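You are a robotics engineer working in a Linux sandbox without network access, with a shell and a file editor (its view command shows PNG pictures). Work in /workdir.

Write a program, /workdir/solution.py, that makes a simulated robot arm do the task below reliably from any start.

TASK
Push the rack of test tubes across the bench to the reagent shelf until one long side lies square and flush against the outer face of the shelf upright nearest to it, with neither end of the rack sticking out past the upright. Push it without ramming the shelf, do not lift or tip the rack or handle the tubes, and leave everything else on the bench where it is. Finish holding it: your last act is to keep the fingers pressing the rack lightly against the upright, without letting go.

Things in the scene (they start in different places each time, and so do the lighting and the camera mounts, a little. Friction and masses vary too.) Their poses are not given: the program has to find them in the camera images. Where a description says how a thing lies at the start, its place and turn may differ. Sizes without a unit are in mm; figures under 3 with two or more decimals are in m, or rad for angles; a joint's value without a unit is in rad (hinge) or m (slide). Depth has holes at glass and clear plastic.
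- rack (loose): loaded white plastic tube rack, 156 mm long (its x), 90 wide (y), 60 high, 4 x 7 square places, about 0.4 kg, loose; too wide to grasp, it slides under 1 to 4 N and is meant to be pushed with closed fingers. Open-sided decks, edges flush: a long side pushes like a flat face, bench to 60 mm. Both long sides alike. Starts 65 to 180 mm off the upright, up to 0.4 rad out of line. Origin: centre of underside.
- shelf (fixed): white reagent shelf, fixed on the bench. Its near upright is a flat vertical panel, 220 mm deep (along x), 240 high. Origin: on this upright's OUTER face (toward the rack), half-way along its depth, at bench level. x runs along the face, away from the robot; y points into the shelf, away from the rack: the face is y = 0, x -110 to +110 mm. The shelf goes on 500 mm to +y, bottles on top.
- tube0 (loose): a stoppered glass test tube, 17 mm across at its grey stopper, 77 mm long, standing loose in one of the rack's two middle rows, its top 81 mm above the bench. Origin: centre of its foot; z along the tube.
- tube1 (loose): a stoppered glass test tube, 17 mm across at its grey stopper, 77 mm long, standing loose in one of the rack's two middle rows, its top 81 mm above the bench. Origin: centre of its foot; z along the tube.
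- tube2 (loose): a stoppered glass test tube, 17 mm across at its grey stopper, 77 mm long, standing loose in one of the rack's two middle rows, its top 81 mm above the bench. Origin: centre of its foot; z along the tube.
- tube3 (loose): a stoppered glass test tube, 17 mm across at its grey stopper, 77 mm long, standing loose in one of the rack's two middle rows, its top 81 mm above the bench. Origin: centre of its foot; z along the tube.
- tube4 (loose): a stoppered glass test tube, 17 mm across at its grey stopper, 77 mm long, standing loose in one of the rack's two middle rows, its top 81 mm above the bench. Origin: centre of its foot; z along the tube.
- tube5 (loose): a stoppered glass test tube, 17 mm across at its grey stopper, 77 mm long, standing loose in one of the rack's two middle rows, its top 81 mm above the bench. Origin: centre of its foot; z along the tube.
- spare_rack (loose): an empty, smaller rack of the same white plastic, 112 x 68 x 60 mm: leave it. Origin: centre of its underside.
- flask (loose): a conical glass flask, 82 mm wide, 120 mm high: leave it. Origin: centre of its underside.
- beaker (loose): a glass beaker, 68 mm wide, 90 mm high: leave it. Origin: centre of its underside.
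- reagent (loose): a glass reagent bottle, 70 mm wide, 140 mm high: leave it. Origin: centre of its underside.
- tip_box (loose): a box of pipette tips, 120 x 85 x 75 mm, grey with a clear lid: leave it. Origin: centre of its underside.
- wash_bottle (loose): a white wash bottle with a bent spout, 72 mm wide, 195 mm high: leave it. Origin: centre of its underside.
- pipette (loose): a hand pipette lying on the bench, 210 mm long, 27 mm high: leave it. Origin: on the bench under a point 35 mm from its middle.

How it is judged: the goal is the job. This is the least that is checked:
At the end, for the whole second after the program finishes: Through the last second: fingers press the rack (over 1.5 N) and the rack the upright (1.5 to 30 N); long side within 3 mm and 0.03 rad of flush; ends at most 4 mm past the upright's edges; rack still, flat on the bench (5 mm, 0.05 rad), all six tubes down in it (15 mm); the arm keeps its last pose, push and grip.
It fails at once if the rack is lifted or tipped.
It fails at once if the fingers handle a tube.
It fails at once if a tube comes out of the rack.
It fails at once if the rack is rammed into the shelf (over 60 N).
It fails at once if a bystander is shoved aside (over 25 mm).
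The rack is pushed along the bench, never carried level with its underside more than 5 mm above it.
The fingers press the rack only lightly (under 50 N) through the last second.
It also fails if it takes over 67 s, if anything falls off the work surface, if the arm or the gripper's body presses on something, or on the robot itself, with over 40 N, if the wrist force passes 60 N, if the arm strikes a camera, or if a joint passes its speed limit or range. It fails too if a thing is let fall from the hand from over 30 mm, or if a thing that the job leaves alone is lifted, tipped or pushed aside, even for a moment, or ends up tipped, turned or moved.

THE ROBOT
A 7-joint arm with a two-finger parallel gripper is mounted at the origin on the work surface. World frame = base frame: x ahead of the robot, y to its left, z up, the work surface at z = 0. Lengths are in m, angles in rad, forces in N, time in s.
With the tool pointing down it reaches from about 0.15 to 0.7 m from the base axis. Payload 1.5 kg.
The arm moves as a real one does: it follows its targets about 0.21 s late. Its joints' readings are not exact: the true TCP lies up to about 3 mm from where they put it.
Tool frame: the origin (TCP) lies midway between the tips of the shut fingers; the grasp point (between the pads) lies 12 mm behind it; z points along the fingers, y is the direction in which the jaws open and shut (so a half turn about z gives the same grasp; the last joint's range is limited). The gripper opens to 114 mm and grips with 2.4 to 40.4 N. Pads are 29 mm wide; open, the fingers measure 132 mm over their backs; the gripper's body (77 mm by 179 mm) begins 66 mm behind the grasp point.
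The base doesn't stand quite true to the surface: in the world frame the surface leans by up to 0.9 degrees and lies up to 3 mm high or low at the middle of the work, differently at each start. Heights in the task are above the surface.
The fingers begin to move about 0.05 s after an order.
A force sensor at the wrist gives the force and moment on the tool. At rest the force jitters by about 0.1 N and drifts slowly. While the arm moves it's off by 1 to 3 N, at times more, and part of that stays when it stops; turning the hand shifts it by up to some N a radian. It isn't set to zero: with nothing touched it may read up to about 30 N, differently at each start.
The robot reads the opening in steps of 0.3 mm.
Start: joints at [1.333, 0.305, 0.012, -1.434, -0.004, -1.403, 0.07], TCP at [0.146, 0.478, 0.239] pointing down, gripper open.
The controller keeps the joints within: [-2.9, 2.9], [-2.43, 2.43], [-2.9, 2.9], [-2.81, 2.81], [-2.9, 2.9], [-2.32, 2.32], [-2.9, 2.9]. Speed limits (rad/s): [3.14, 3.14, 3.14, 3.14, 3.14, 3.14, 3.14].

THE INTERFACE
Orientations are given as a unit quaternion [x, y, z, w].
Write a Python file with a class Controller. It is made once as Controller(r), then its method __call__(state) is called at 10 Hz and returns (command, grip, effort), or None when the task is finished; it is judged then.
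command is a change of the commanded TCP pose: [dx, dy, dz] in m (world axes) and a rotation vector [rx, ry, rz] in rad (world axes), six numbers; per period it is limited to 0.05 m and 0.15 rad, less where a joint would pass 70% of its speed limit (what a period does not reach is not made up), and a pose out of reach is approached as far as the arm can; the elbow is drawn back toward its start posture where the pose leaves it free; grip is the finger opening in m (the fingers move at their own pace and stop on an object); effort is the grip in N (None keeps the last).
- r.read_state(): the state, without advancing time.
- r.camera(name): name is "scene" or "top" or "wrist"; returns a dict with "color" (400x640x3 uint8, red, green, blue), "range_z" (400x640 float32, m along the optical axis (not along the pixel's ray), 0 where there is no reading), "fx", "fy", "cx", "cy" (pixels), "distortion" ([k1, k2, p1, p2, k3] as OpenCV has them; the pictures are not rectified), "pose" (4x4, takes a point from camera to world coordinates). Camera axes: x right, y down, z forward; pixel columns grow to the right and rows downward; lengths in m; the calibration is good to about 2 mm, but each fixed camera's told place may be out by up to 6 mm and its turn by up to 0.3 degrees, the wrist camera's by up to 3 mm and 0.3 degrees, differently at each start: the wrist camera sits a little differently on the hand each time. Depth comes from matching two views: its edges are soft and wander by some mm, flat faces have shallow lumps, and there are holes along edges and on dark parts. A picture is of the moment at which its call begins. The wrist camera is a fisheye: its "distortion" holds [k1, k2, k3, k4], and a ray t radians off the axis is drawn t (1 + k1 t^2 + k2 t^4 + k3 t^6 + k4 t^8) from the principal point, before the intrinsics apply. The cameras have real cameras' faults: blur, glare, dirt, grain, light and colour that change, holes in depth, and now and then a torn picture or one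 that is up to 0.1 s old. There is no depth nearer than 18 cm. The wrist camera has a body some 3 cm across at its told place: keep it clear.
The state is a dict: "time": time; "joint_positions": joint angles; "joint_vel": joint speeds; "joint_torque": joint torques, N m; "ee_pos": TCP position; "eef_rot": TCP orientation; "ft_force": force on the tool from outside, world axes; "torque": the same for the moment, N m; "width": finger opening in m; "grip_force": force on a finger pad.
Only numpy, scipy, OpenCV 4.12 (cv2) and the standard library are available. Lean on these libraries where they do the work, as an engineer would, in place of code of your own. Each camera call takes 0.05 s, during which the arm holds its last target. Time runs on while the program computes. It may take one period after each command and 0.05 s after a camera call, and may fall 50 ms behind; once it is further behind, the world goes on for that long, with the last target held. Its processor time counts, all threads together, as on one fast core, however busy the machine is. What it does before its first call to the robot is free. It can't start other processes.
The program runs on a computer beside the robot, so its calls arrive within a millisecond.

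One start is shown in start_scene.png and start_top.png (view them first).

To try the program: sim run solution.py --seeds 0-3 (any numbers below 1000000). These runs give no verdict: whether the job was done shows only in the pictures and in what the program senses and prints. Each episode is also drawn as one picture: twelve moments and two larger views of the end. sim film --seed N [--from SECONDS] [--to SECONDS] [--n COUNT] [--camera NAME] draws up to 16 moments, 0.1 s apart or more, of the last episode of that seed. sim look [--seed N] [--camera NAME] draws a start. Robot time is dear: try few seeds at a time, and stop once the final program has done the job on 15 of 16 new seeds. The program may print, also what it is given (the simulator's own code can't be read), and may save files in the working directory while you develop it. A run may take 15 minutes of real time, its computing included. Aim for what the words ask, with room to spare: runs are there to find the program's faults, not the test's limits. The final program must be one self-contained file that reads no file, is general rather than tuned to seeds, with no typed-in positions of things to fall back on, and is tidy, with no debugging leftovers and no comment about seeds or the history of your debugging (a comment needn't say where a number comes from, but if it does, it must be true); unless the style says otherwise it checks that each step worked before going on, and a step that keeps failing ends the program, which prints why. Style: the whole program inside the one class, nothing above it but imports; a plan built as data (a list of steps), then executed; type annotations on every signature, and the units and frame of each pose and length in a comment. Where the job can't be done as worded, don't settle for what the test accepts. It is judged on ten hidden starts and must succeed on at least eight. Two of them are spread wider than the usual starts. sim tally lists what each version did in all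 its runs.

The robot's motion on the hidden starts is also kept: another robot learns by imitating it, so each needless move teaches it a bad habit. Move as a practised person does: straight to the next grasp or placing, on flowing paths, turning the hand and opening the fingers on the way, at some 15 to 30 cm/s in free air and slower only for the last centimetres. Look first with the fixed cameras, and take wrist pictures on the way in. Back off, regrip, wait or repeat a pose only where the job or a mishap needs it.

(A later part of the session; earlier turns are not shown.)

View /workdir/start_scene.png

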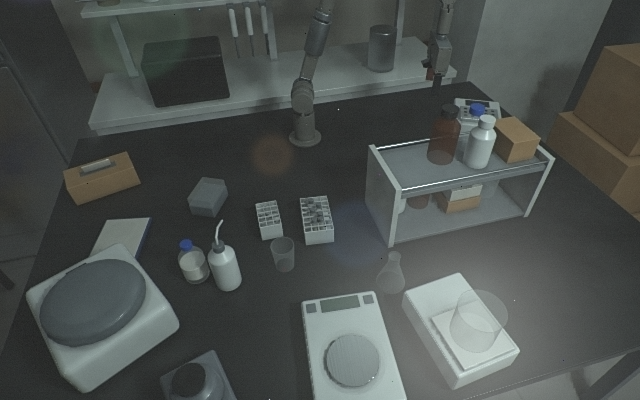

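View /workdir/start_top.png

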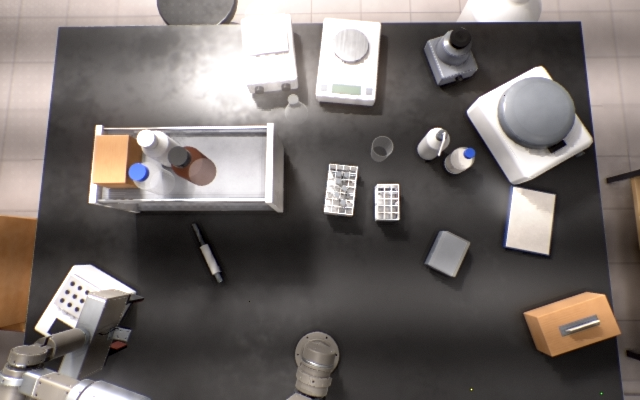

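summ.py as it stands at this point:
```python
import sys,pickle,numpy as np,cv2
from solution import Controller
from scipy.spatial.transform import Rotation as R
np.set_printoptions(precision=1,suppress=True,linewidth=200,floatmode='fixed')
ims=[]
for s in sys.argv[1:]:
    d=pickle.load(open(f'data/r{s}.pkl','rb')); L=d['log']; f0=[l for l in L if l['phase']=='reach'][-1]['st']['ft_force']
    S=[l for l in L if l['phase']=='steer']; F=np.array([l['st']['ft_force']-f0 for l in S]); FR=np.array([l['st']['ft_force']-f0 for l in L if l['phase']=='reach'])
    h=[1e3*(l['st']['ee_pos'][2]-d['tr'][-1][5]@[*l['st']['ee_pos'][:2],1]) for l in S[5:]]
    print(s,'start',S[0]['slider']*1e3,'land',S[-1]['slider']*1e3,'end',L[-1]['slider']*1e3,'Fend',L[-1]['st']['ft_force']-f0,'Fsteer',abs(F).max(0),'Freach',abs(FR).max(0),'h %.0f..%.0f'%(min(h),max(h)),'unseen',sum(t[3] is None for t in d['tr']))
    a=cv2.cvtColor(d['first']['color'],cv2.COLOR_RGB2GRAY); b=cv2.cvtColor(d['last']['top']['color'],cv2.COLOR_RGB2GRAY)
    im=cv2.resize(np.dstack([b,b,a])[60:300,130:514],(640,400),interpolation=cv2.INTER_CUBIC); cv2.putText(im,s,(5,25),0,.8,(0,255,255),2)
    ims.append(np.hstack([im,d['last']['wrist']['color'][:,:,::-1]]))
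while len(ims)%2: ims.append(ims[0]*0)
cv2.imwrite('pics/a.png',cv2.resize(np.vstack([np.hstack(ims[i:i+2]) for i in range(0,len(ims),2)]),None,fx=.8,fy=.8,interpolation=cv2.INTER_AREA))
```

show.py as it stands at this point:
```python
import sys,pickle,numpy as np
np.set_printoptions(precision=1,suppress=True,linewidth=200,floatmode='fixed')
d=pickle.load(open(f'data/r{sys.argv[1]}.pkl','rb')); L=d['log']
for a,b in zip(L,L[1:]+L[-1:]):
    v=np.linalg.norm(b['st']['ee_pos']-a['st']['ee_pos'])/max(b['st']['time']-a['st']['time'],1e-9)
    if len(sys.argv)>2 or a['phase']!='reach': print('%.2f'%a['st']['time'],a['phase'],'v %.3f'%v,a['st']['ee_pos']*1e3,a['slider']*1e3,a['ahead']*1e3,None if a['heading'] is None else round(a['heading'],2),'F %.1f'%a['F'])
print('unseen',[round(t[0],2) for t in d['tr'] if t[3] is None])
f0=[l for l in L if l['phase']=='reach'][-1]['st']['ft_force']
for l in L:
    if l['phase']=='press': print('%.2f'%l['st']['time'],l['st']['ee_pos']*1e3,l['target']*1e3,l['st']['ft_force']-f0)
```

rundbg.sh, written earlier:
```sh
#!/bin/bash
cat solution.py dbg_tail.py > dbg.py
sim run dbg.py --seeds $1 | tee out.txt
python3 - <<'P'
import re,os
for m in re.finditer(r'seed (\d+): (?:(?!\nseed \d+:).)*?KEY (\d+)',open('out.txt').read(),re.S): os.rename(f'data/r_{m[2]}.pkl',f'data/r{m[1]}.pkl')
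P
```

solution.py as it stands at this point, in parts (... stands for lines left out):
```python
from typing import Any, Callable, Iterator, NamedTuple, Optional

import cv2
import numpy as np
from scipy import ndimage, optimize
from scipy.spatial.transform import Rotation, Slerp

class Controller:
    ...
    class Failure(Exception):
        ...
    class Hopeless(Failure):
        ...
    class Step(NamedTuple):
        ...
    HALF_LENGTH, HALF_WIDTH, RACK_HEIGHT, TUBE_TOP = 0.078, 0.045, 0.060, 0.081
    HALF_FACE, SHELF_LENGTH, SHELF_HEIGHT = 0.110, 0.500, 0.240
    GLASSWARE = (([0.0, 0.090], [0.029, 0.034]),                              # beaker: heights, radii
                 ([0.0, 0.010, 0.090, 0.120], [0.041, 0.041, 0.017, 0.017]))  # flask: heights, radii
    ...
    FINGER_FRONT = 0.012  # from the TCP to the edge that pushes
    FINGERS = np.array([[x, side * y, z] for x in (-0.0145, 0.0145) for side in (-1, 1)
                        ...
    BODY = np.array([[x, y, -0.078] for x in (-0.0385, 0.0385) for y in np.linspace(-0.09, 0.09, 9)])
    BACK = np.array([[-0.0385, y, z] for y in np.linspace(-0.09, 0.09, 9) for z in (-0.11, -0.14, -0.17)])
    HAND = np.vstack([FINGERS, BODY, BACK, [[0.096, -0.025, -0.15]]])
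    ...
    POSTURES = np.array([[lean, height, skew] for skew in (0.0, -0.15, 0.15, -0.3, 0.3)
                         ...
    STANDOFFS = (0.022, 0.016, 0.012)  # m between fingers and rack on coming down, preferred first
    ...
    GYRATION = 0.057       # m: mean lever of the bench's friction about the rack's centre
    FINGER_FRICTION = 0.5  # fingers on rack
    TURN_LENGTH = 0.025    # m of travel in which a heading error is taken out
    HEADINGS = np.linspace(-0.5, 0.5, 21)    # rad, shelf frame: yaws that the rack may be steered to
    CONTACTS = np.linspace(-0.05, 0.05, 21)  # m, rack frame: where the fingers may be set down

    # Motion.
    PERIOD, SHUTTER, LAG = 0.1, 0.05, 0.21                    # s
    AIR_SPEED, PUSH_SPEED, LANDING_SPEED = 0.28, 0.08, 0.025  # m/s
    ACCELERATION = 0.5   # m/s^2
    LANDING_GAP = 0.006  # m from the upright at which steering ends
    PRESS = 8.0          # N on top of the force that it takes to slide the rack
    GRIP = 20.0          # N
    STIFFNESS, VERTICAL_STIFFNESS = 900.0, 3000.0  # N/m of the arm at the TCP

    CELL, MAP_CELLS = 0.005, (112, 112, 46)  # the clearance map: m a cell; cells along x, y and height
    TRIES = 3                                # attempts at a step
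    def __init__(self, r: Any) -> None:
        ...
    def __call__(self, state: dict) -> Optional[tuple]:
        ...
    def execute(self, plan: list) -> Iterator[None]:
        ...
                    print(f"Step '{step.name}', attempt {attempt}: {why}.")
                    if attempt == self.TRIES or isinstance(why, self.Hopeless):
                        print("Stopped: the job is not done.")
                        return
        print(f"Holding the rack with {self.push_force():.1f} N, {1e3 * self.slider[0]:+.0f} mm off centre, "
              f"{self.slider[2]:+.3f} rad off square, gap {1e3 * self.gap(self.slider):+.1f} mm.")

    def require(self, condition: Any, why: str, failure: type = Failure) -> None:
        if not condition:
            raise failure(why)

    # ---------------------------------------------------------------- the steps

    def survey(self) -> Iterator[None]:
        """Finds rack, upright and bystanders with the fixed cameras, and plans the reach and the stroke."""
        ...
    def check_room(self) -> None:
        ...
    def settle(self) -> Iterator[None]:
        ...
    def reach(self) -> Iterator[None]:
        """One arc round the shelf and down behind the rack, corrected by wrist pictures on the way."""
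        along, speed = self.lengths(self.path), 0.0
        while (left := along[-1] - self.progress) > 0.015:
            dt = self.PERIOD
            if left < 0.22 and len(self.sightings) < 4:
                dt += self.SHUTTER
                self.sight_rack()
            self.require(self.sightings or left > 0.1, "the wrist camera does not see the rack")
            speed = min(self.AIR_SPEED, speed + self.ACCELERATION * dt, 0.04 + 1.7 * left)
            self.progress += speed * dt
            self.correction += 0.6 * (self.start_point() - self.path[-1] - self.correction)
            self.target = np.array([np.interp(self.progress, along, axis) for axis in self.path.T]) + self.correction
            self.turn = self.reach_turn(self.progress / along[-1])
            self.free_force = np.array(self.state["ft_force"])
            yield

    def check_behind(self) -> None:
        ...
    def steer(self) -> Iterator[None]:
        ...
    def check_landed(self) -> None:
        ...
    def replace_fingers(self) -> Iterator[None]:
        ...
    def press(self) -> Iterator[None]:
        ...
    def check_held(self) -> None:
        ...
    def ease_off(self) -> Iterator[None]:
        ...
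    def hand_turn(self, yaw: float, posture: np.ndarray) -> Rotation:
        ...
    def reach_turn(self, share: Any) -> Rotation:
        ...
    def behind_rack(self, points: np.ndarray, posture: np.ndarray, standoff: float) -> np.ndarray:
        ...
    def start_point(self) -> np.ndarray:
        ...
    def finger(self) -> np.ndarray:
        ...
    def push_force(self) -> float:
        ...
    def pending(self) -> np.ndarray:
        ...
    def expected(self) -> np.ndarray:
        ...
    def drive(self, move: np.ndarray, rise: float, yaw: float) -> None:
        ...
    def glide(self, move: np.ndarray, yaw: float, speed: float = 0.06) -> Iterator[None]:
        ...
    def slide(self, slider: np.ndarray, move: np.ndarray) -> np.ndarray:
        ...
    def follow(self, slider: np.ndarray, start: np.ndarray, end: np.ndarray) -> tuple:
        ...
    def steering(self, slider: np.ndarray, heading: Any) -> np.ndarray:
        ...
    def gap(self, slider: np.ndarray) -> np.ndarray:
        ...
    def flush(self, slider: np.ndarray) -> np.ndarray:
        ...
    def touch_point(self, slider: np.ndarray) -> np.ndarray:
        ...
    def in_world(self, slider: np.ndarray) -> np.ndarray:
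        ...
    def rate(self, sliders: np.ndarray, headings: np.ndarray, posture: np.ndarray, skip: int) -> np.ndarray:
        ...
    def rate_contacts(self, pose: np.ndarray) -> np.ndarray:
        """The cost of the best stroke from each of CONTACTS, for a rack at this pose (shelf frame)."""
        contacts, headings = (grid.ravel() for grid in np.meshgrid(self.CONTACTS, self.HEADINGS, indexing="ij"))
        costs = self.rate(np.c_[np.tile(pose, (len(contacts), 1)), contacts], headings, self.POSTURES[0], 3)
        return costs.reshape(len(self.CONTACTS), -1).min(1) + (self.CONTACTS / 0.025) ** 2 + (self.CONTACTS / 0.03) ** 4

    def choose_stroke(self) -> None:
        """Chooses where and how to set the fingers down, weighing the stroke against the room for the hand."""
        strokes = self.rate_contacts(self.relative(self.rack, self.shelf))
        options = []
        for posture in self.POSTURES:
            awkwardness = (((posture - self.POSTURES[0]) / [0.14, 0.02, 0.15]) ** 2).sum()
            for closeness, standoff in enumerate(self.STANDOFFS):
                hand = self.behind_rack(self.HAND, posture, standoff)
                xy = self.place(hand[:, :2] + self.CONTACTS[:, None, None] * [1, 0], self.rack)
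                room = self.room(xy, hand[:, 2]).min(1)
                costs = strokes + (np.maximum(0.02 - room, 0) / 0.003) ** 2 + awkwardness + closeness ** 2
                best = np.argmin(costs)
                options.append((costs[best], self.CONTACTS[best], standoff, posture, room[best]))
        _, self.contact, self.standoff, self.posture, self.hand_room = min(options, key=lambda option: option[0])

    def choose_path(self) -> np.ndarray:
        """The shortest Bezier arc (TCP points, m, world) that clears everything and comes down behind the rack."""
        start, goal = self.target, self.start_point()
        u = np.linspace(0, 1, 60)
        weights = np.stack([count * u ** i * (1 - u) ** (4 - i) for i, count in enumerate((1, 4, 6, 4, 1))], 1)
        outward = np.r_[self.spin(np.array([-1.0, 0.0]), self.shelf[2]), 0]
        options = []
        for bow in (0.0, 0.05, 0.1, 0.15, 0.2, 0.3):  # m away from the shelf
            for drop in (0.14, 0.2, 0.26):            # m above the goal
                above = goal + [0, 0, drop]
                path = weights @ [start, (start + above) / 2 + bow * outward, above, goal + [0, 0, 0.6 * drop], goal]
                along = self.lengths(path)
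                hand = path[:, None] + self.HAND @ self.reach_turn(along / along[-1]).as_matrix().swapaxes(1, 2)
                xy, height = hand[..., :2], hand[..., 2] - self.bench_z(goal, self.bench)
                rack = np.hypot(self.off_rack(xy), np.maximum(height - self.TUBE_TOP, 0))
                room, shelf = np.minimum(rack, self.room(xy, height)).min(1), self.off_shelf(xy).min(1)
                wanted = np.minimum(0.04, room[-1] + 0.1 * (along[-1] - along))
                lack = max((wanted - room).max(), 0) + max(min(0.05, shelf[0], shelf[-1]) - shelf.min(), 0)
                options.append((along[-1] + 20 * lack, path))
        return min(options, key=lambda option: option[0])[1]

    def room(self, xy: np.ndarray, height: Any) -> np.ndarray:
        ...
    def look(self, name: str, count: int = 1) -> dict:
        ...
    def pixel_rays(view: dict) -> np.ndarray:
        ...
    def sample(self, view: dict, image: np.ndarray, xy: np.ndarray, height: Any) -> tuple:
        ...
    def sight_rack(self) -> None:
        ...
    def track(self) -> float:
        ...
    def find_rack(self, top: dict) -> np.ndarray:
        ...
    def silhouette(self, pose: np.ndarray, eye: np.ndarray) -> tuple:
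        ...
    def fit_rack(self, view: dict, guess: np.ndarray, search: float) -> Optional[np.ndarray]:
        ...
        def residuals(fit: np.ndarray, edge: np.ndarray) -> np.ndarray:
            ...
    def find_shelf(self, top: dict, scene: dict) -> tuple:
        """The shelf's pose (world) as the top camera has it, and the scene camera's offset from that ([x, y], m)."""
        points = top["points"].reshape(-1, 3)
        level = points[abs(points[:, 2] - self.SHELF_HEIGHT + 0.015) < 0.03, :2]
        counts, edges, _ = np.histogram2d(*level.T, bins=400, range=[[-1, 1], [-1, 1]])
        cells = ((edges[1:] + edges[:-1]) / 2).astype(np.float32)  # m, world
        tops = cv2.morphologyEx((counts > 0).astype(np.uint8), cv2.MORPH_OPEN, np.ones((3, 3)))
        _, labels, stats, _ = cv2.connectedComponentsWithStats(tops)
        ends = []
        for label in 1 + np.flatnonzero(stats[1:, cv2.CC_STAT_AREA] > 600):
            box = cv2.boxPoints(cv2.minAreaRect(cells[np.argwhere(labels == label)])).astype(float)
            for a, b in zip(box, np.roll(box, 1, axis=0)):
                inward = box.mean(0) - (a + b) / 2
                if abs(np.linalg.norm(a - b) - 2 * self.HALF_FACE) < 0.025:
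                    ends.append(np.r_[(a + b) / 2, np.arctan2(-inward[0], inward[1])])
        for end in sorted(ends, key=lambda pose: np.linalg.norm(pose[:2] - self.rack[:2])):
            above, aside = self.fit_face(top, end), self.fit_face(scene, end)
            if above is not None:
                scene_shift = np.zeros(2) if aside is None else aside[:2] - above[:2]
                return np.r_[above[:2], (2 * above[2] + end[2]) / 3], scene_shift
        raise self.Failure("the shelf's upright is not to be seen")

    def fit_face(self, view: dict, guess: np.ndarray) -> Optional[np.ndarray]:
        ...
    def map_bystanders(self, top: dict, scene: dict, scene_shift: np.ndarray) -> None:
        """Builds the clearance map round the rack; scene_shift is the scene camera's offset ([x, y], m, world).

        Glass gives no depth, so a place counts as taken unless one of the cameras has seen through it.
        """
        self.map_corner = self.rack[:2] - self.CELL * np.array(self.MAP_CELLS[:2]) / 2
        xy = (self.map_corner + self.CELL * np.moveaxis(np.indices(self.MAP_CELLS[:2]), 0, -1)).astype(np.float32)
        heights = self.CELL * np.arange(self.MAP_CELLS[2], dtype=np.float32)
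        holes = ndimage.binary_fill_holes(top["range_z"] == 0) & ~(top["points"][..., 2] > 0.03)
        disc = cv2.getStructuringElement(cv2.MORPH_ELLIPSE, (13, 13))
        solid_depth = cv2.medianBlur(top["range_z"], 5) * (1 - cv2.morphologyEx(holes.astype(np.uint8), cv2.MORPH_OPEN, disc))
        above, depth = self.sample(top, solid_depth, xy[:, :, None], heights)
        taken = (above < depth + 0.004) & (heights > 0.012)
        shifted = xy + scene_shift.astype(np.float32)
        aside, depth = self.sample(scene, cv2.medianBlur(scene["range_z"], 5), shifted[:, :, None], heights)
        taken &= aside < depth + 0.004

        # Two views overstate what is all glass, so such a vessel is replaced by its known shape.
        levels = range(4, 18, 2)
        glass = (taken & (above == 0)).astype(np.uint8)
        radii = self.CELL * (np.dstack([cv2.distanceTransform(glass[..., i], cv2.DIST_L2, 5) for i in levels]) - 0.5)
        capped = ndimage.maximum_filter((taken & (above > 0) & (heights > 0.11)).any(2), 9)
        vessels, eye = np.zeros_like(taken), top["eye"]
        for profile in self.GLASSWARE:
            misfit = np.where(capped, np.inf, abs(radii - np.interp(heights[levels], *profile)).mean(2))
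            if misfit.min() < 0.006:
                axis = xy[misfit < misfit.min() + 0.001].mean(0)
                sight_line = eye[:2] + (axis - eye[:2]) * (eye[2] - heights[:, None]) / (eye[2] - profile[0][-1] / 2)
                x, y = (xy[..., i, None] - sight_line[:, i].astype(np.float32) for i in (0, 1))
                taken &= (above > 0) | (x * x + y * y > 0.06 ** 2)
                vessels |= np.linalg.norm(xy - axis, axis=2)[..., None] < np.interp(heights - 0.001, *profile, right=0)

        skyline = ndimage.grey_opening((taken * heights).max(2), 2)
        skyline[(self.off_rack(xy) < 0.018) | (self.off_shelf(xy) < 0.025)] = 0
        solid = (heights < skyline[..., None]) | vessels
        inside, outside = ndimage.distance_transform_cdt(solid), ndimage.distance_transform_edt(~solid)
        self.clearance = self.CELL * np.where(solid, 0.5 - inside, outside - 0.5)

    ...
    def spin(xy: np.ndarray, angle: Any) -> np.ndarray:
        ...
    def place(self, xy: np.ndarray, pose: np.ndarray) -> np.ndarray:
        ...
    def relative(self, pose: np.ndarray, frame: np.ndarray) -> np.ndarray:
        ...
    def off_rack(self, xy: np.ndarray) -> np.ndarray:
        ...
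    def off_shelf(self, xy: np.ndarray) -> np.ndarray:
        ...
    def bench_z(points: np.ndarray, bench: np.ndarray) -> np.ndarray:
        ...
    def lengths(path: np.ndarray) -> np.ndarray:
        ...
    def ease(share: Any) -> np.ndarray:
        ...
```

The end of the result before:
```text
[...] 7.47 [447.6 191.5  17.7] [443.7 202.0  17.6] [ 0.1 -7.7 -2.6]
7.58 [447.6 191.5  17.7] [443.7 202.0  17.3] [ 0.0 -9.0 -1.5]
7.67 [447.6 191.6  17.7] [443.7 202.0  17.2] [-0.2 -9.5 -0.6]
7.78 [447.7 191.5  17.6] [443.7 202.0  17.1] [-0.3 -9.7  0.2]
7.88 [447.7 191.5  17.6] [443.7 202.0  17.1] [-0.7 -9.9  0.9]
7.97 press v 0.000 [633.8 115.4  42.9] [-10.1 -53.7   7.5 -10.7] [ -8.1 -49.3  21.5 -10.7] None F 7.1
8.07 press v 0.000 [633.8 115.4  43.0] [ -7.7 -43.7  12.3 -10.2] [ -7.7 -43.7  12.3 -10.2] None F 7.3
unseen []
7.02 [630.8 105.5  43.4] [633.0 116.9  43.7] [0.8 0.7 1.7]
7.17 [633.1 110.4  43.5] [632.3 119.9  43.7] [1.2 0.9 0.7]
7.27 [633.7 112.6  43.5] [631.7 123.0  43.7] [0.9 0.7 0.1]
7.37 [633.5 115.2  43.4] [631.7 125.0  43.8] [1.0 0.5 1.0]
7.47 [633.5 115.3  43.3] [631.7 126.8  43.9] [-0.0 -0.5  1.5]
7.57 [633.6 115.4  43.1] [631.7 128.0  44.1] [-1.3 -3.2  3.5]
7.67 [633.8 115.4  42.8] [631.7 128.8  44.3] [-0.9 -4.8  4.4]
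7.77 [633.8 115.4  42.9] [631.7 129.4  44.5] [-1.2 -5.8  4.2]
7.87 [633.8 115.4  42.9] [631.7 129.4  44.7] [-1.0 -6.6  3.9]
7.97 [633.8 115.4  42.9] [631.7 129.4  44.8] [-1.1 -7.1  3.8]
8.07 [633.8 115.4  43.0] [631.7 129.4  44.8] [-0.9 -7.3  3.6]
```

```bash
cd /workdir; python3 - <<'E'
s=open('solution.py').read()
def rep(a,b):
    global s
    assert s.count(a)==1,(s.count(a),a)
    s=s.replace(a,b)
rep("(self.CONTACTS / 0.025) ** 2 + (self.CONTACTS / 0.03) ** 4","(self.CONTACTS / 0.025) ** 2")
rep('''                room = self.room(xy, hand[:, 2]).min(1)
                costs = strokes + (np.maximum(0.02 - room, 0) / 0.003) ** 2 + awkwardness + closeness ** 2
                best = np.argmin(costs)
                options.append((costs[best], self.CONTACTS[best], standoff, posture, room[best]))
''','''                room = np.minimum.reduceat(self.room(xy, hand[:, 2]), [0, len(self.FINGERS)], axis=1)  # fingers, rest
                crowding = ((np.maximum([0.015, 0.025] - room, 0) / 0.003) ** 2).sum(1)
                costs = strokes + crowding + awkwardness + closeness ** 2
                best = np.argmin(costs)
                options.append((costs[best], self.CONTACTS[best], standoff, posture, room[best].min()))
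''')
open('solution.py','w').write(s)
E
OMP_NUM_THREADS=1 python3 off.py | grep -vE "so 0.022 \[0.14  0.016 0.   \] room 0.(0[3-9]|1).* cost 0"
python3 - <<'E'
import pickle,numpy as np
L=pickle.load(open('data/r20.pkl','rb'))['log']
print(np.round([l['st']['ft_force']-L[0]['st']['ft_force'] for l in L[22:42]],1).T)
E
cp dbg_tail.py dbg_tail0.py; cat >> dbg_tail.py <<'E'
_B2=Controller
class Controller(_B2):
    n=0; held=0
    def find_shelf(s,top,scene):
        p,sh=super().find_shelf(top,scene); x=s.relative(s.rack,p)[0]; s.inject=x<0
        if x>0: p[:2]=s.place(np.array([-0.022,0.]),p)
        return p,sh
    def fit_rack(s,view,guess,search):
        if view['fisheye'] and s.inject:
            s.n+=1
            if s.n<=4 or 14<=s.n<20: return None
        return super().fit_rack(view,guess,search)
    def check_held(s):
        s.held+=1
        s.require(s.held>1 or not s.inject,'injected'); super().check_held()
E
./rundbg.sh 30,28 | grep -v drawn; cp dbg_tail0.py dbg_tail.py; python3 summ.py 30 28; python3 show.py 30; python3 show.py 28 | cut -c1-130 | head -70
```

View /workdir/pics/a.png

```text
3 [ 0.04  -0.221 -0.321  0.015] so 0.016 [0.   0.04 0.15] room 0.023 head 0.10 end 0.335 cost 0.3 len 0.84 t 0.31 0.02
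6 [ 0.062 -0.17  -0.141  0.025] so 0.022 [0.    0.016 0.   ] room 0.025 head 0.10 end 0.771 cost 0.8 len 0.80 t 0.25 0.01
9 [ 0.029 -0.146  0.33   0.   ] so 0.022 [0.14  0.016 0.   ] room 0.026 head -0.05 end 0.245 cost 0.2 len 0.85 t 0.24 0.01
20 [-0.007 -0.218  0.393 -0.015] so 0.012 [0.   0.04 0.3 ] room 0.013 head 0.10 end 0.420 cost 0.4 len 0.86 t 0.32 0.02
26 [ 0.035 -0.177 -0.264  0.02 ] so 0.022 [0.14  0.016 0.   ] room 0.028 head 0.05 end 0.069 cost 0.1 len 0.82 t 0.22 0.01
27 [ 0.055 -0.156 -0.232  0.03 ] so 0.022 [0.14  0.016 0.   ] room 0.026 head 0.05 end 2.164 cost 2.2 len 0.78 t 0.23 0.01
31 [ 0.027 -0.225 -0.258  0.015] so 0.022 [0.07 0.04 0.  ] room 0.020 head -0.05 end 0.071 cost 0.1 len 0.88 t 0.24 0.01
[[-3.7 -3.1 -3.5 -2.6 -3.7 -4.  -3.4 -3.7 -3.5 -3.  -3.4 -3.1 -2.9 -3.5
  -3.8 -3.2 -1.  -1.7 -2.8 -2.3]
 [-1.4 -0.7 -0.6 -1.4 -2.4 -2.2 -2.7 -4.  -2.7 -2.4 -3.5 -2.3 -1.8 -2.9
  -1.9 -2.5 -2.6 -3.1 -1.8 -2.4]
 [ 0.1  1.   1.1  0.3 -0.4 -0.   0.2 -0.1  0.1  0.  -0.2  0.1  0.1 -0.7
  -0.7  0.5  1.   0.7 -0.7 -0.3]]
seed 30: ran (8.46 s, 0.11 s of it while the program computed)
  peaks (forces smoothed over 0.04 s; joint_speed as a share of its limit): {'wrist_N': 8.54, 'joint_speed': 0.32}
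  printed:
    Holding the rack with 9.1 N, +20 mm off centre, +0.005 rad off square, gap -1.7 mm.
    KEY 2427867960 [('survey', 0.0), ('reach', 0.36), ('steer', 3.36), ('press', 5.51)] contact 0.039999999999999994 0.022 [0.14  0.016 0.   ] room 0.124
seed 28: ran (12.21 s, 0.21 s of it while the program computed)
  peaks (forces smoothed over 0.04 s; joint_speed as a share of its limit): {'wrist_N': 10.69, 'joint_speed': 0.38}
  printed:
    Step 'reach', attempt 1: the wrist camera does not see the rack.
    Step 'steer', attempt 1: the wrist camera lost the rack.
    Step 'press', attempt 1: injected.
    Holding the rack with 7.8 N, -4 mm off centre, +0.000 rad off square, gap -1.8 mm.
    KEY 1036862573 [('survey', 0.0), ('reach', 0.46), ('reach', 3.46), ('steer', 4.16), ('steer', 6.56), ('press', 8.26), ('press', 9.86)] contact -0.025 0.022 [0.14  0.016 0.   ] room 0.132
2 run
30 start [  61.7 -149.9 -307.7   37.4] land [ 36.1 -70.1 160.5  40.3] end [ 20.4 -43.8   5.5  39.5] Fend [-0.8 -9.1  0.2] Fsteer [1.2 2.0 1.2] Freach [2.0 1.5 1.8] h 16..17 unseen 0
28 start [ -50.9 -196.0  363.6  -22.0] land [-12.5 -61.4 -29.4 -21.6] end [ -3.8 -43.2   0.3 -20.3] Fend [ 0.6 -8.2  1.5] Fsteer [1.6 1.7 1.6] Freach [1.6 1.2 1.5] h 16..21 unseen 0
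3.36 steer v 0.081 [561.0  96.8  47.4] [  61.7 -149.9 -307.7   37.4] [  61.7 -149.9 -307.7   38.2] None F -0.3
3.51 steer v 0.068 [564.8  96.3  35.9] [  61.5 -149.9 -306.8   41.3] [  61.5 -149.9 -306.8   42.8] None F 0.9
3.66 steer v 0.056 [566.4  98.3  25.9] [  61.5 -149.7 -306.5   42.4] [  61.5 -149.7 -306.5   40.1] None F 0.4
3.81 steer v 0.071 [567.2 103.2  19.2] [  61.5 -150.0 -305.3   41.8] [  62.2 -147.6 -273.1   44.2] None F 0.4
3.96 steer v 0.065 [568.9 112.4  14.2] [  61.7 -149.9 -303.3   40.3] [  61.7 -139.7 -223.3   40.3] None F 0.1
4.11 steer v 0.091 [574.6 120.4  13.8] [  62.8 -146.9 -256.7   40.9] [  63.7 -137.8 -162.7   40.9] None F 2.0
4.26 steer v 0.070 [579.4 133.2  13.8] [  62.7 -137.1 -166.8   41.0] [  60.2 -126.4  -96.7   41.0] None F 0.9
4.41 steer v 0.084 [582.4 143.2  14.1] [  62.5 -129.2 -104.2   40.9] [  58.4 -118.2  -44.1   40.9] None F 0.4
4.56 steer v 0.085 [583.6 155.8  14.7] [  60.8 -118.7  -43.4   40.7] [  56.1 -108.0   16.4   40.7] None F 1.6
4.71 steer v 0.083 [581.0 168.2  14.8] [  56.5 -107.6   -5.2   40.5] [ 51.3 -97.1  53.1  40.3] None F 0.7
4.86 steer v 0.081 [578.2 180.4  14.8] [ 51.8 -97.2  36.5  40.4] [ 46.1 -86.8  94.5  40.2] None F 1.7
5.01 steer v 0.080 [574.9 192.1  14.6] [ 46.5 -87.3  81.4  40.3] [ 40.4 -77.2 139.2  40.1] None F 0.6
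5.16 steer v 0.066 [571.2 203.6  14.5] [ 40.8 -77.8 124.7  40.4] [ 36.0 -70.6 167.3  40.3] None F 1.4
5.31 steer v 0.046 [567.9 212.8  14.3] [ 36.1 -70.1 160.5  40.3] [ 32.6 -65.2 190.2  40.3] None F 1.6
5.46 press v 0.033 [565.5 219.3  14.1] [ 32.8 -64.9 185.0  40.3] [ 30.4 -61.7 204.5  40.3] None F 1.7
5.61 press v 0.025 [563.7 224.0  13.9] [ 32.8 -64.9 185.0  40.3] [ 30.4 -61.7 204.5  40.3] None F 1.9
5.71 press v 0.030 [562.9 226.3  13.4] [ 32.8 -64.9 185.0  40.3] [ 30.4 -61.7 204.5  40.3] None F 1.9
5.81 press v 0.032 [560.3 226.5  11.9] [ 32.8 -64.9 185.0  40.3] [ 30.4 -61.7 204.5  40.3] None F 2.4
5.91 press v 0.060 [557.2 227.1  11.8] [ 32.8 -64.9 185.0  40.3] [ 30.4 -61.7 204.5  40.3] None F 2.5
6.01 press v 0.023 [551.4 228.5  11.8] [ 32.8 -64.9 185.0  40.3] [ 30.4 -61.7 204.5  40.3] None F 4.1
6.11 press v 0.034 [549.2 229.1  11.8] [ 32.8 -64.9 185.0  40.3] [ 30.4 -61.7 204.5  40.3] None F 5.9
6.21 press v 0.033 [546.0 230.3  11.8] [ 32.8 -64.9 185.0  40.3] [ 30.4 -61.7 204.5  40.3] None F 6.5
6.31 press v 0.004 [543.1 231.9  11.8] [ 32.8 -64.9 185.0  40.3] [ 30.4 -61.7 204.5  40.3] None F 6.4
6.41 press v 0.001 [542.7 232.0  11.9] [ 32.8 -64.9 185.0  40.3] [ 30.4 -61.7 204.5  40.3] None F 6.9
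6.51 press v 0.000 [542.7 232.0  11.9] [ 32.8 -64.9 185.0  40.3] [ 30.4 -61.7 204.5  40.3] None F 7.8
6.61 press v 0.000 [542.6 232.0  11.8] [ 32.8 -64.9 185.0  40.3] [ 30.4 -61.7 204.5  40.3] None F 7.3
6.71 press v 0.000 [542.6 232.0  11.8] [ 32.8 -64.9 185.0  40.3] [ 30.4 -61.7 204.5  40.3] None F 7.4
6.81 press v 0.000 [542.6 232.0  11.8] [ 32.8 -64.9 185.0  40.3] [ 30.4 -61.7 204.5  40.3] None F 8.1
6.91 press v 0.000 [542.6 232.0  11.8] [ 32.8 -64.9 185.0  40.3] [ 30.4 -61.7 204.5  40.3] None F 8.9
7.01 press v 0.000 [542.6 232.0  11.8] [ 20.4 -43.8   5.5  39.5] [ 20.4 -43.8   5.5  39.5] None F 9.1
unseen []
5.46 [565.5 219.3  14.1] [558.2 227.4  11.9] [ 0.4 -1.7  0.2]
5.61 [563.7 224.0  13.9] [555.5 229.2  11.9] [-0.3 -1.9  0.5]
5.71 [562.9 226.3  13.4] [552.7 230.9  11.9] [-0.2 -1.9  0.7]
5.81 [560.3 226.5  11.9] [549.9 232.7  11.9] [-0.1 -2.4  0.7]
5.91 [557.2 227.1  11.8] [547.1 234.5  11.9] [-0.4 -2.5  0.1]
6.01 [551.4 228.5  11.8] [544.4 236.2  11.9] [-2.1 -4.1  0.2]
6.11 [549.2 229.1  11.8] [541.6 238.0  11.9] [-1.0 -6.0 -1.7]
6.21 [546.0 230.3  11.8] [541.6 238.7  11.6] [-1.8 -6.6 -2.0]
6.31 [543.1 231.9  11.8] [541.5 239.4  11.4] [-2.2 -6.5 -2.2]
6.41 [542.7 232.0  11.9] [541.5 240.0  11.1] [-0.6 -6.9 -2.9]
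6.51 [542.7 232.0  11.9] [541.5 240.0  10.9] [-0.2 -7.8 -2.4]
6.61 [542.6 232.0  11.8] [541.5 240.5  10.6] [-0.4 -7.3 -1.9]
6.71 [542.6 232.0  11.8] [541.5 241.0  10.4] [-0.6 -7.4 -1.3]
6.81 [542.6 232.0  11.8] [541.5 241.0  10.3] [-0.6 -8.1 -0.6]
6.91 [542.6 232.0  11.8] [541.5 241.0  10.2] [-0.7 -8.9 -0.2]
7.01 [542.6 232.0  11.8] [541.5 241.0  10.2] [-0.8 -9.1  0.2]
4.16 steer v 0.097 [526.0  25.9  56.5] [ -50.9 -196.0  363.6  -22.0] [ -50.9 -196.0  363.6  -22.0] None F -0.5
4.31 steer v 0.063 [525.9  26.3  42.0] [ -50.9 -196.0  361.8  -21.9] [ -50.9 -196.0  361.8  -23.4] None F 0.3
4.46 steer v 0.056 [524.6  29.4  33.2] [ -50.9 -196.3  361.1  -22.4] [ -50.9 -196.3  361.1  -24.2] None F -0.1
4.61 steer v 0.083 [521.9  34.2  26.8] [ -50.8 -196.2  360.8  -24.0] [ -51.5 -194.8  345.2  -28.1] None F -0.2
4.76 steer v 0.064 [515.4  42.5  20.1] [ -51.2 -196.5  360.9  -27.8] [ -56.0 -188.9  261.3  -27.8] None F -0.2
4.91 steer v 0.082 [509.1  49.6  18.5] [ -54.4 -190.8  292.5  -27.6] [ -57.2 -181.0  206.9  -27.6] None F 0.9
5.06 steer v 0.081 [502.6  60.0  18.4] [ -57.3 -182.3  211.0  -27.4] [ -58.1 -171.1  139.6  -27.4] None F 0.6
5.21 steer v 0.080 [498.6  71.5  18.5] [ -58.6 -172.6  138.9  -27.2] [ -56.4 -160.4   93.7  -27.2] None F 0.3
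5.36 steer v 0.072 [497.0  83.4  18.8] [ -58.3 -162.2   77.8  -27.0] [ -53.9 -150.0   53.3  -27.0] None F 1.0
5.51 steer v 0.084 [496.3  94.2  19.5] [ -57.4 -152.9   22.6  -26.9] [ -52.1 -140.9    2.3  -26.9] None F 1.4
5.66 steer v 0.080 [501.8 105.2  21.9] [ -52.3 -141.6    5.3  -26.8] [ -46.5 -129.8  -10.5  -26.8] None F 0.6
5.81 steer v 0.054 [507.3 115.9  22.2] [ -52.3 -141.6    5.3  -26.8] [ -46.5 -129.8  -10.5  -26.8] None F 0.1
5.91 steer v 0.046 [509.5 120.8  22.7] [ -52.3 -141.6    5.3  -26.8] [ -46.5 -129.8  -10.5  -26.8] None F 0.6
6.01 steer v 0.048 [513.7 119.0  23.3] [ -52.3 -141.6    5.3  -26.8] [ -46.5 -129.8  -10.5  -26.8] None F 0.1
6.11 steer v 0.044 [515.2 114.5  23.0] [ -52.3 -141.6    5.3  -26.8] [ -46.5 -129.8  -10.5  -26.8] None F 0.0
6.21 steer v 0.037 [514.7 110.2  22.8] [ -52.3 -141.6    5.3  -26.8] [ -46.5 -129.8  -10.5  -26.8] None F -0.1
6.31 steer v 0.016 [515.5 106.5  23.0] [ -52.3 -141.6    5.3  -26.8] [ -46.5 -129.8  -10.5  -26.8] None F 0.4
6.41 steer v 0.006 [514.8 107.9  23.4] [ -44.5 -127.5   -9.4  -20.6] [ -44.5 -127.5   -9.4  -20.6] None F -0.0
6.56 steer v 0.017 [514.5 108.6  23.9] [ -44.5 -127.6   -8.7  -20.9] [ -44.5 -127.6   -8.7  -25.3] None F -0.3
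6.71 steer v 0.016 [512.1 108.4  24.1] [ -44.6 -127.6  -10.3  -23.2] [ -44.6 -127.6  -10.3  -23.3] None F -0.2
6.86 steer v 0.041 [511.6 110.7  23.5] [ -44.5 -127.5  -11.7  -23.9] [ -44.4 -126.9  -14.7  -23.9] None F 0.1
7.01 steer v 0.047 [511.4 116.7  23.2] [ -44.6 -127.5   -9.0  -25.2] [ -39.8 -118.1  -15.9  -24.4] None F -0.1
7.16 steer v 0.091 [514.8 122.9  22.8] [ -43.6 -125.4   -9.0  -23.7] [ -37.6 -113.7  -13.6  -23.7] None F 1.6
7.31 steer v 0.084 [522.4 134.3  21.7] [ -37.7 -113.6  -24.0  -22.8] [ -31.7 -101.9  -27.8  -22.8] None F 0.7
7.46 steer v 0.083 [528.9 145.0  20.6] [ -33.0 -102.6  -32.3  -22.1] [-26.9 -90.9 -32.7 -22.1] None F 1.2
7.61 steer v 0.081 [535.7 155.4  20.1] [-28.1 -91.4 -30.5 -21.7] [-21.9 -79.8 -28.1 -21.7] None F 1.4
7.76 steer v 0.080 [542.7 165.3  20.1] [-22.4 -80.6 -30.8 -21.8] [-16.3 -69.2 -28.4 -21.8] None F 1.5
7.91 steer v 0.065 [549.7 175.0  20.2] [-16.7 -69.9 -30.8 -21.9] [-12.1 -61.4 -29.1 -21.9] None F 0.9
8.06 steer v 0.049 [555.3 183.0  20.4] [-12.5 -61.4 -29.4 -21.6] [ -9.2 -55.2 -28.0 -21.6] None F 0.4
8.21 press v 0.036 [559.7 188.8  20.9] [ -9.0 -55.0 -31.5 -21.4] [ -6.7 -50.6 -30.3 -21.4] None F 0.8
8.36 press v 0.028 [563.1 193.0  21.4] [ -9.0 -55.0 -31.5 -21.4] [ -6.7 -50.6 -30.3 -21.4] None F 0.3
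8.46 press v 0.029 [564.7 195.2  21.5] [ -9.0 -55.0 -31.5 -21.4] [ -6.7 -50.6 -30.3 -21.4] None F 1.5
8.56 press v 0.021 [566.4 197.6  21.5] [ -9.0 -55.0 -31.5 -21.4] [ -6.7 -50.6 -30.3 -21.4] None F 2.0
8.66 press v 0.005 [568.3 198.5  21.7] [ -9.0 -55.0 -31.5 -21.4] [ -6.7 -50.6 -30.3 -21.4] None F 2.3
8.76 press v 0.000 [568.7 198.8  21.7] [ -9.0 -55.0 -31.5 -21.4] [ -6.7 -50.6 -30.3 -21.4] None F 5.3
8.86 press v 0.000 [568.7 198.8  21.6] [ -9.0 -55.0 -31.5 -21.4] [ -6.7 -50.6 -30.3 -21.4] None F 6.9
8.96 press v 0.000 [568.8 198.8  21.6] [ -9.0 -55.0 -31.5 -21.4] [ -6.7 -50.6 -30.3 -21.4] None F 7.7
9.06 press v 0.000 [568.7 198.8  21.6] [ -9.0 -55.0 -31.5 -21.4] [ -6.7 -50.6 -30.3 -21.4] None F 8.4
9.16 press v 0.000 [568.7 198.8  21.6] [ -3.4 -43.1   2.4 -21.3] [ -3.4 -43.1   2.4 -21.3] None F 8.6
9.31 press v 0.001 [568.8 198.8  21.5] [ -3.4 -43.1   2.4 -21.3] [ -3.4 -43.1   2.4 -21.3] None F 8.8
9.41 press v 0.009 [568.8 198.7  21.4] [ -3.4 -43.1   2.4 -21.3] [ -3.4 -43.1   2.4 -21.3] None F 7.7
9.51 press v 0.007 [569.3 198.7  20.8] [ -3.4 -43.1   2.4 -21.3] [ -3.4 -43.1   2.4 -21.3] None F 5.3
9.61 press v 0.001 [569.8 198.7  20.2] [ -3.4 -43.1   2.4 -21.3] [ -3.4 -43.1   2.4 -21.3] None F 3.8
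9.71 press v 0.001 [569.8 198.8  20.1] [ -3.4 -43.1   2.4 -21.3] [ -3.4 -43.1   2.4 -21.3] None F 3.5
9.81 press v 0.001 [569.8 198.8  20.2] [ -3.4 -43.0   2.6 -20.3] [ -3.4 -43.0   2.6 -20.3] None F 3.5
9.96 press v 0.003 [569.7 198.8  20.3] [ -3.4 -43.0   2.6 -20.3] [ -3.4 -43.0   2.6 -20.3] None F 3.0
10.06 press v 0.001 [569.4 198.8  20.4] [ -3.4 -43.0   2.6 -20.3] [ -3.4 -43.0   2.6 -20.3] None F 4.1
10.16 press v 0.000 [569.3 198.9  20.3] [ -3.4 -43.0   2.6 -20.3] [ -3.4 -43.0   2.6 -20.3] None F 4.7
10.26 press v 0.000 [569.3 198.9  20.3] [ -3.4 -43.0   2.6 -20.3] [ -3.4 -43.0   2.6 -20.3] None F 5.5
10.36 press v 0.000 [569.3 198.9  20.3] [ -3.4 -43.0   2.6 -20.3] [ -3.4 -43.0   2.6 -20.3] None F 6.4
10.46 press v 0.000 [569.2 198.9  20.3] [ -3.4 -43.0   2.6 -20.3] [ -3.4 -43.0   2.6 -20.3] None F 6.9
10.56 press v 0.000 [569.3 198.9  20.3] [ -3.4 -43.0   2.6 -20.3] [ -3.4 -43.0   2.6 -20.3] None F 7.4
10.66 press v 0.000 [569.3 198.9  20.3] [ -3.4 -43.0   2.6 -20.3] [ -3.4 -43.0   2.6 -20.3] None F 7.8
10.76 press v 0.000 [569.3 198.9  20.3] [ -3.8 -43.2   0.3 -20.3] [ -3.8 -43.2   0.3 -20.3] None F 7.8
unseen []
8.21 [559.7 188.8  20.9] [563.6 197.4  19.7] [-0.8 -0.9 -1.2]
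8.36 [563.1 193.0  21.4] [565.0 200.6  19.7] [-0.6 -0.5 -1.4]
8.46 [564.7 195.2  21.5] [566.3 203.7  19.7] [-0.1 -1.7 -1.5]
8.56 [566.4 197.6  21.5] [566.5 205.3  19.5] [ 0.3 -2.3 -1.8]
8.66 [568.3 198.5  21.7] [566.7 206.7  19.4] [ 0.1 -2.6 -2.0]
8.76 [568.7 198.8  21.7] [566.8 207.5  19.3] [-0.9 -5.5 -0.0]
8.86 [568.7 198.8  21.6] [566.9 208.0  19.4] [-2.3 -6.9  1.5]
8.96 [568.8 198.8  21.6] [566.9 208.0  19.4] [-3.0 -7.6  2.4]
9.06 [568.7 198.8  21.6] [566.9 208.0  19.5] [-3.4 -8.2  2.8]
9.16 [568.7 198.8  21.6] [566.2 203.2  19.5] [-3.7 -8.4  3.7]
9.31 [568.8 198.8  21.5] [565.6 198.5  19.5] [-4.2 -8.5  4.9]
9.41 [568.8 198.7  21.4] [565.6 198.5  19.5] [-4.8 -7.4  5.5]
9.51 [569.3 198.7  20.8] [565.6 198.5  19.5] [-3.3 -5.2  3.2]
9.61 [569.8 198.7  20.2] [565.6 198.5  19.5] [-2.3 -3.8  2.5]
9.71 [569.8 198.8  20.1] [565.6 198.5  19.5] [-1.6 -3.6  1.7]
```

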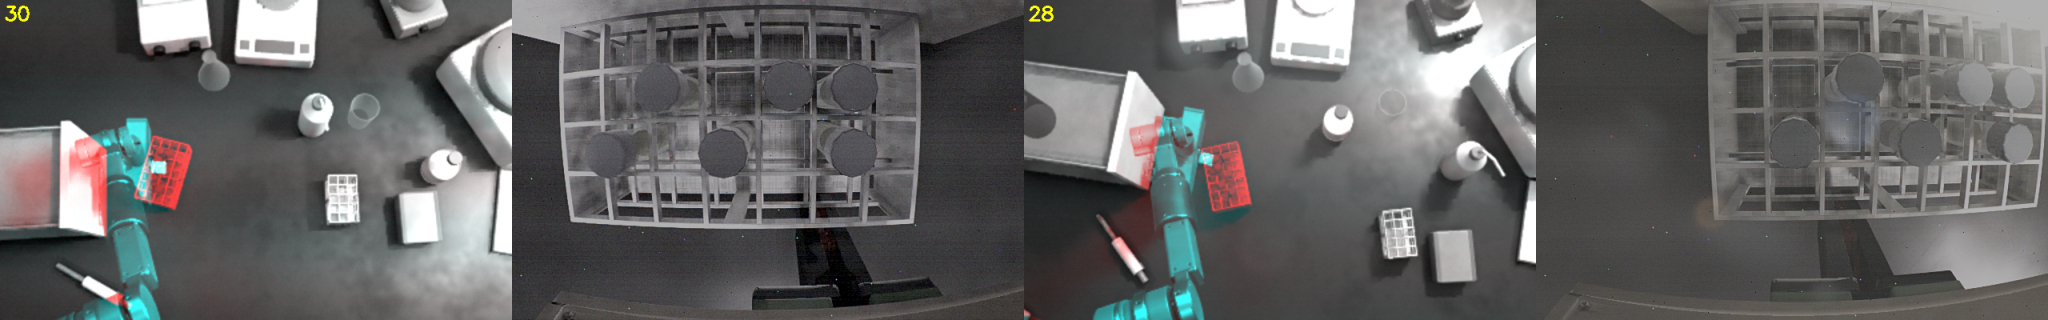

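```bash
cd /workdir; python3 - <<'E'
import pickle,numpy as np
np.set_printoptions(precision=2,suppress=True,linewidth=200)
for s in (16,9,20,0,28):
    L=pickle.load(open(f'data/r{s}.pkl','rb'))['log']; v=np.array([l['st']['joint_vel'] for l in L]); q=np.array([l['st']['joint_positions'] for l in L])
    k=np.unravel_index(abs(v).argmax(),v.shape); S=[l for l in L if l['phase']=='steer'][1]
    print(s,'peak',abs(v).max(0),'at',L[k[0]]['st']['time'],L[k[0]]['st']['ee_pos'],'q7min',q[:,6].min(),'start bias',([.146,.478,.239]-L[0]['st']['ee_pos'])*1e3,'after reach',(S['st']['ee_pos']-S['target'])[:2]*1e3)
L=pickle.load(open('data/r16.pkl','rb'))['log']
for l in L[8:32]: print('%.2f'%l['st']['time'],l['target'],l['st']['joint_vel'])
E
```

```text
16 peak [0.9  0.66 0.62 0.59 0.48 0.43 1.56] at 2.425 [0.3  0.11 0.23] q7min -2.1556728340852147 start bias [ 3.84 -1.37  0.77] after reach [ 11.53 -13.03]
9 peak [0.74 0.53 0.34 0.61 0.24 0.31 1.34] at 1.825 [0.29 0.24 0.25] q7min -2.0143634509504578 start bias [ 4.09 -0.07  2.49] after reach [ 12.78 -10.45]
20 peak [0.7  0.51 0.28 0.57 0.19 0.37 1.41] at 2.1167 [0.33 0.18 0.24] q7min -2.372823475222524 start bias [ 1.24 -1.47  0.74] after reach [  5.73 -12.26]
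0 peak [0.78 0.5  0.43 0.48 0.3  0.35 1.16] at 2.1333 [0.31 0.18 0.25] q7min -1.8285316883593778 start bias [ 3.53 -1.85  0.76] after reach [  8.28 -14.24]
28 peak [0.69 0.38 0.25 0.3  0.29 0.35 1.2 ] at 2.0583 [0.34 0.22 0.25] q7min -1.9243246938987617 start bias [2.96 0.54 2.53] after reach [  8.38 -11.55]
1.23 [0.14 0.3  0.25] [-0.03 -0.57 -0.18 -0.57  0.02  0.04 -0.42]
1.32 [0.16 0.28 0.25] [-0.09 -0.54 -0.24 -0.51 -0.   -0.04 -0.57]
1.43 [0.17 0.25 0.25] [-0.15 -0.49 -0.3  -0.43  0.01  0.01 -0.71]
1.52 [0.19 0.23 0.25] [-0.19 -0.42 -0.38 -0.35 -0.02  0.   -0.84]
1.62 [0.2  0.21 0.25] [-0.28 -0.35 -0.43 -0.27 -0.09 -0.01 -0.95]
1.73 [0.22 0.19 0.25] [-0.26 -0.25 -0.48 -0.18 -0.02  0.   -1.06]
1.82 [0.24 0.17 0.24] [-0.26 -0.15 -0.53 -0.1  -0.02  0.01 -1.16]
1.93 [0.26 0.15 0.24] [-0.32 -0.04 -0.57 -0.02 -0.04  0.03 -1.22]
2.02 [0.28 0.13 0.24] [-0.36  0.05 -0.6   0.    0.06  0.02 -1.32]
2.12 [0.3  0.11 0.23] [-0.41  0.21 -0.62  0.12  0.15  0.08 -1.42]
2.23 [0.32 0.09 0.23] [-0.49  0.35 -0.6   0.2   0.24  0.08 -1.49]
2.33 [0.35 0.07 0.22] [-0.59  0.49 -0.55  0.26  0.35  0.08 -1.55]
2.42 [0.37 0.06 0.21] [-0.71  0.59 -0.43  0.3   0.44  0.07 -1.56]
2.52 [0.39 0.04 0.2 ] [-0.83  0.65 -0.27  0.33  0.48  0.05 -1.49]
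2.62 [0.41 0.03 0.19] [-0.9   0.66 -0.08  0.33  0.48  0.11 -1.36]
2.73 [0.44 0.01 0.17] [-0.9   0.64  0.04  0.33  0.4   0.03 -1.17]
2.88 [ 0.46 -0.    0.14] [-0.76  0.51  0.14  0.27  0.23  0.01 -0.72]
3.02 [ 0.47 -0.01  0.1 ] [-0.66  0.51  0.23  0.28  0.26  0.05 -0.62]
3.17 [ 0.47 -0.01  0.08] [-0.49  0.44  0.25  0.08  0.2   0.28 -0.36]
3.33 [ 0.47 -0.01  0.06] [-0.32  0.32  0.24 -0.02  0.13  0.42 -0.23]
3.42 [ 0.48 -0.01  0.05] [-0.27  0.28  0.26 -0.16  0.09  0.43 -0.17]
3.52 [ 0.48 -0.01  0.04] [-0.22  0.2   0.25 -0.16  0.04  0.37 -0.11]
3.62 [ 0.48 -0.01  0.04] [-0.18  0.14  0.23 -0.15  0.01  0.32 -0.06]
3.73 [ 0.47 -0.01  0.03] [-0.16  0.11  0.22 -0.13 -0.    0.27 -0.02]
```

```bash
cd /workdir; python3 - <<'E'
s=open('solution.py').read()
def rep(a,b,n=1):
    global s
    assert s.count(a)==n,(s.count(a),a)
    s=s.replace(a,b)
rep("from typing import","from operator import itemgetter\nfrom typing import")
rep("key=lambda option: option[0]","key=itemgetter(0)",3)
rep("ends.append(np.r_[(a + b) / 2, np.arctan2(-inward[0], inward[1])])","""end = np.r_[(a + b) / 2, np.arctan2(-inward[0], inward[1])]  # pose, world
                    ends.append((np.linalg.norm(end[:2] - self.rack[:2]), end))""")
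rep("for end in sorted(ends, key=lambda pose: np.linalg.norm(pose[:2] - self.rack[:2])):","for _, end in sorted(ends, key=itemgetter(0)):")
rep("            speed = min(self.AIR_SPEED, speed +","            strain = max(abs(np.array(self.state[\"joint_vel\"])).max() / self.JOINT_SPEED, 1.0)\n            speed = min(self.AIR_SPEED / strain, speed +")
rep("    LANDING_GAP =","    JOINT_SPEED = 1.3    # rad/s of any joint above which the reach slows\n    MAX_TWIST = 0.85     # rad of the hand's yaw beyond its bearing from the base: the last joint's range\n    LANDING_GAP =")
rep('''** 2).sum()
            for closeness''','''** 2).sum()
            twist = self.rack[2] + posture[2] - np.arctan2(self.rack[1] - self.HALF_WIDTH, self.rack[0])
            awkwardness += (max(twist - self.MAX_TWIST, 0) / 0.03) ** 2
            for closeness''')
rep('''        solid_depth = cv2.medianBlur(top["range_z"], 5) * (1 - cv2.morphologyEx(holes.astype(np.uint8), cv2.MORPH_OPEN, disc))
        above, depth = self.sample(top, solid_depth, xy[:, :, None], heights)
''','''        holes = cv2.morphologyEx(holes.astype(np.uint8), cv2.MORPH_OPEN, disc)  # glass, and bench seen through it
        above, depth = self.sample(top, cv2.medianBlur(top["range_z"], 5) * (1 - holes), xy[:, :, None], heights)
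''')
rep('''    def require(self, condition: Any, why: str, failure: type = Failure) -> None:
''','''    def require(self, condition: Any, why: str, failure: type = Failure) -> None:
        """Fails the running step, with a reason, unless the condition holds."""
''')
open('solution.py','w').write(s)
E
awk 'length>120' solution.py; grep -n lambda solution.py; OMP_NUM_THREADS=1 python3 off.py | wc -l; sim run solution.py --seeds 1000-1007
```

```text
40
seed 1000: ran (9.31 s, 0.16 s of it while the program computed)
  peaks (forces smoothed over 0.04 s; joint_speed as a share of its limit): {'wrist_N': 9.05, 'joint_speed': 0.33}
  printed:
    Holding the rack with 8.2 N, +2 mm off centre, +0.015 rad off square, gap -0.2 mm.
seed 1001: ran (8.72 s, 0.07 s of it while the program computed)
  peaks (forces smoothed over 0.04 s; joint_speed as a share of its limit): {'wrist_N': 12.06, 'joint_speed': 0.36}
  printed:
    Holding the rack with 9.0 N, -0 mm off centre, -0.001 rad off square, gap -2.9 mm.
seed 1002: ran (8.14 s, 0.14 s of it while the program computed)
  peaks (forces smoothed over 0.04 s; joint_speed as a share of its limit): {'wrist_N': 9.42, 'joint_speed': 0.4}
  printed:
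    Holding the rack with 7.9 N, +5 mm off centre, +0.001 rad off square, gap +0.4 mm.
seed 1003: ran (9.67 s, 0.17 s of it while the program computed)
  peaks (forces smoothed over 0.04 s; joint_speed as a share of its limit): {'wrist_N': 10.07, 'joint_speed': 0.56}
  printed:
    Holding the rack with 10.4 N, -0 mm off centre, +0.008 rad off square, gap +0.9 mm.
seed 1004: ran (8.86 s, 0.16 s of it while the program computed)
  peaks (forces smoothed over 0.04 s; joint_speed as a share of its limit): {'wrist_N': 12.25, 'joint_speed': 0.44}
  printed:
    Holding the rack with 9.5 N, +3 mm off centre, +0.001 rad off square, gap -0.9 mm.
seed 1005: ran (7.84 s, 0.19 s of it while the program computed)
  peaks (forces smoothed over 0.04 s; joint_speed as a share of its limit): {'wrist_N': 11.03, 'joint_speed': 0.37}
  printed:
    Holding the rack with 8.5 N, +14 mm off centre, -0.001 rad off square, gap -3.4 mm.
seed 1006: ran (8.96 s, 0.16 s of it while the program computed)
  peaks (forces smoothed over 0.04 s; joint_speed as a share of its limit): {'wrist_N': 11.19, 'joint_speed': 0.35}
  printed:
    Holding the rack with 9.2 N, +9 mm off centre, -0.014 rad off square, gap -3.2 mm.
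seed 1007: ran (7.47 s, 0.17 s of it while the program computed)
  peaks (forces smoothed over 0.04 s; joint_speed as a share of its limit): {'wrist_N': 11.4, 'joint_speed': 0.26}
  printed:
    Holding the rack with 8.2 N, +9 mm off centre, -0.005 rad off square, gap -2.4 mm.
seed 1000 drawn, picture: /workdir/pics/film_64_1000.png
seed 1001 drawn, picture: /workdir/pics/film_64_1001.png
seed 1002 drawn, picture: /workdir/pics/film_64_1002.png
seed 1003 drawn, picture: /workdir/pics/film_64_1003.png
seed 1004 drawn, picture: /workdir/pics/film_64_1004.png
seed 1005 drawn, picture: /workdir/pics/film_64_1005.png
seed 1006 drawn, picture: /workdir/pics/film_64_1006.png
seed 1007 drawn, picture: /workdir/pics/film_64_1007.png
8 run
```

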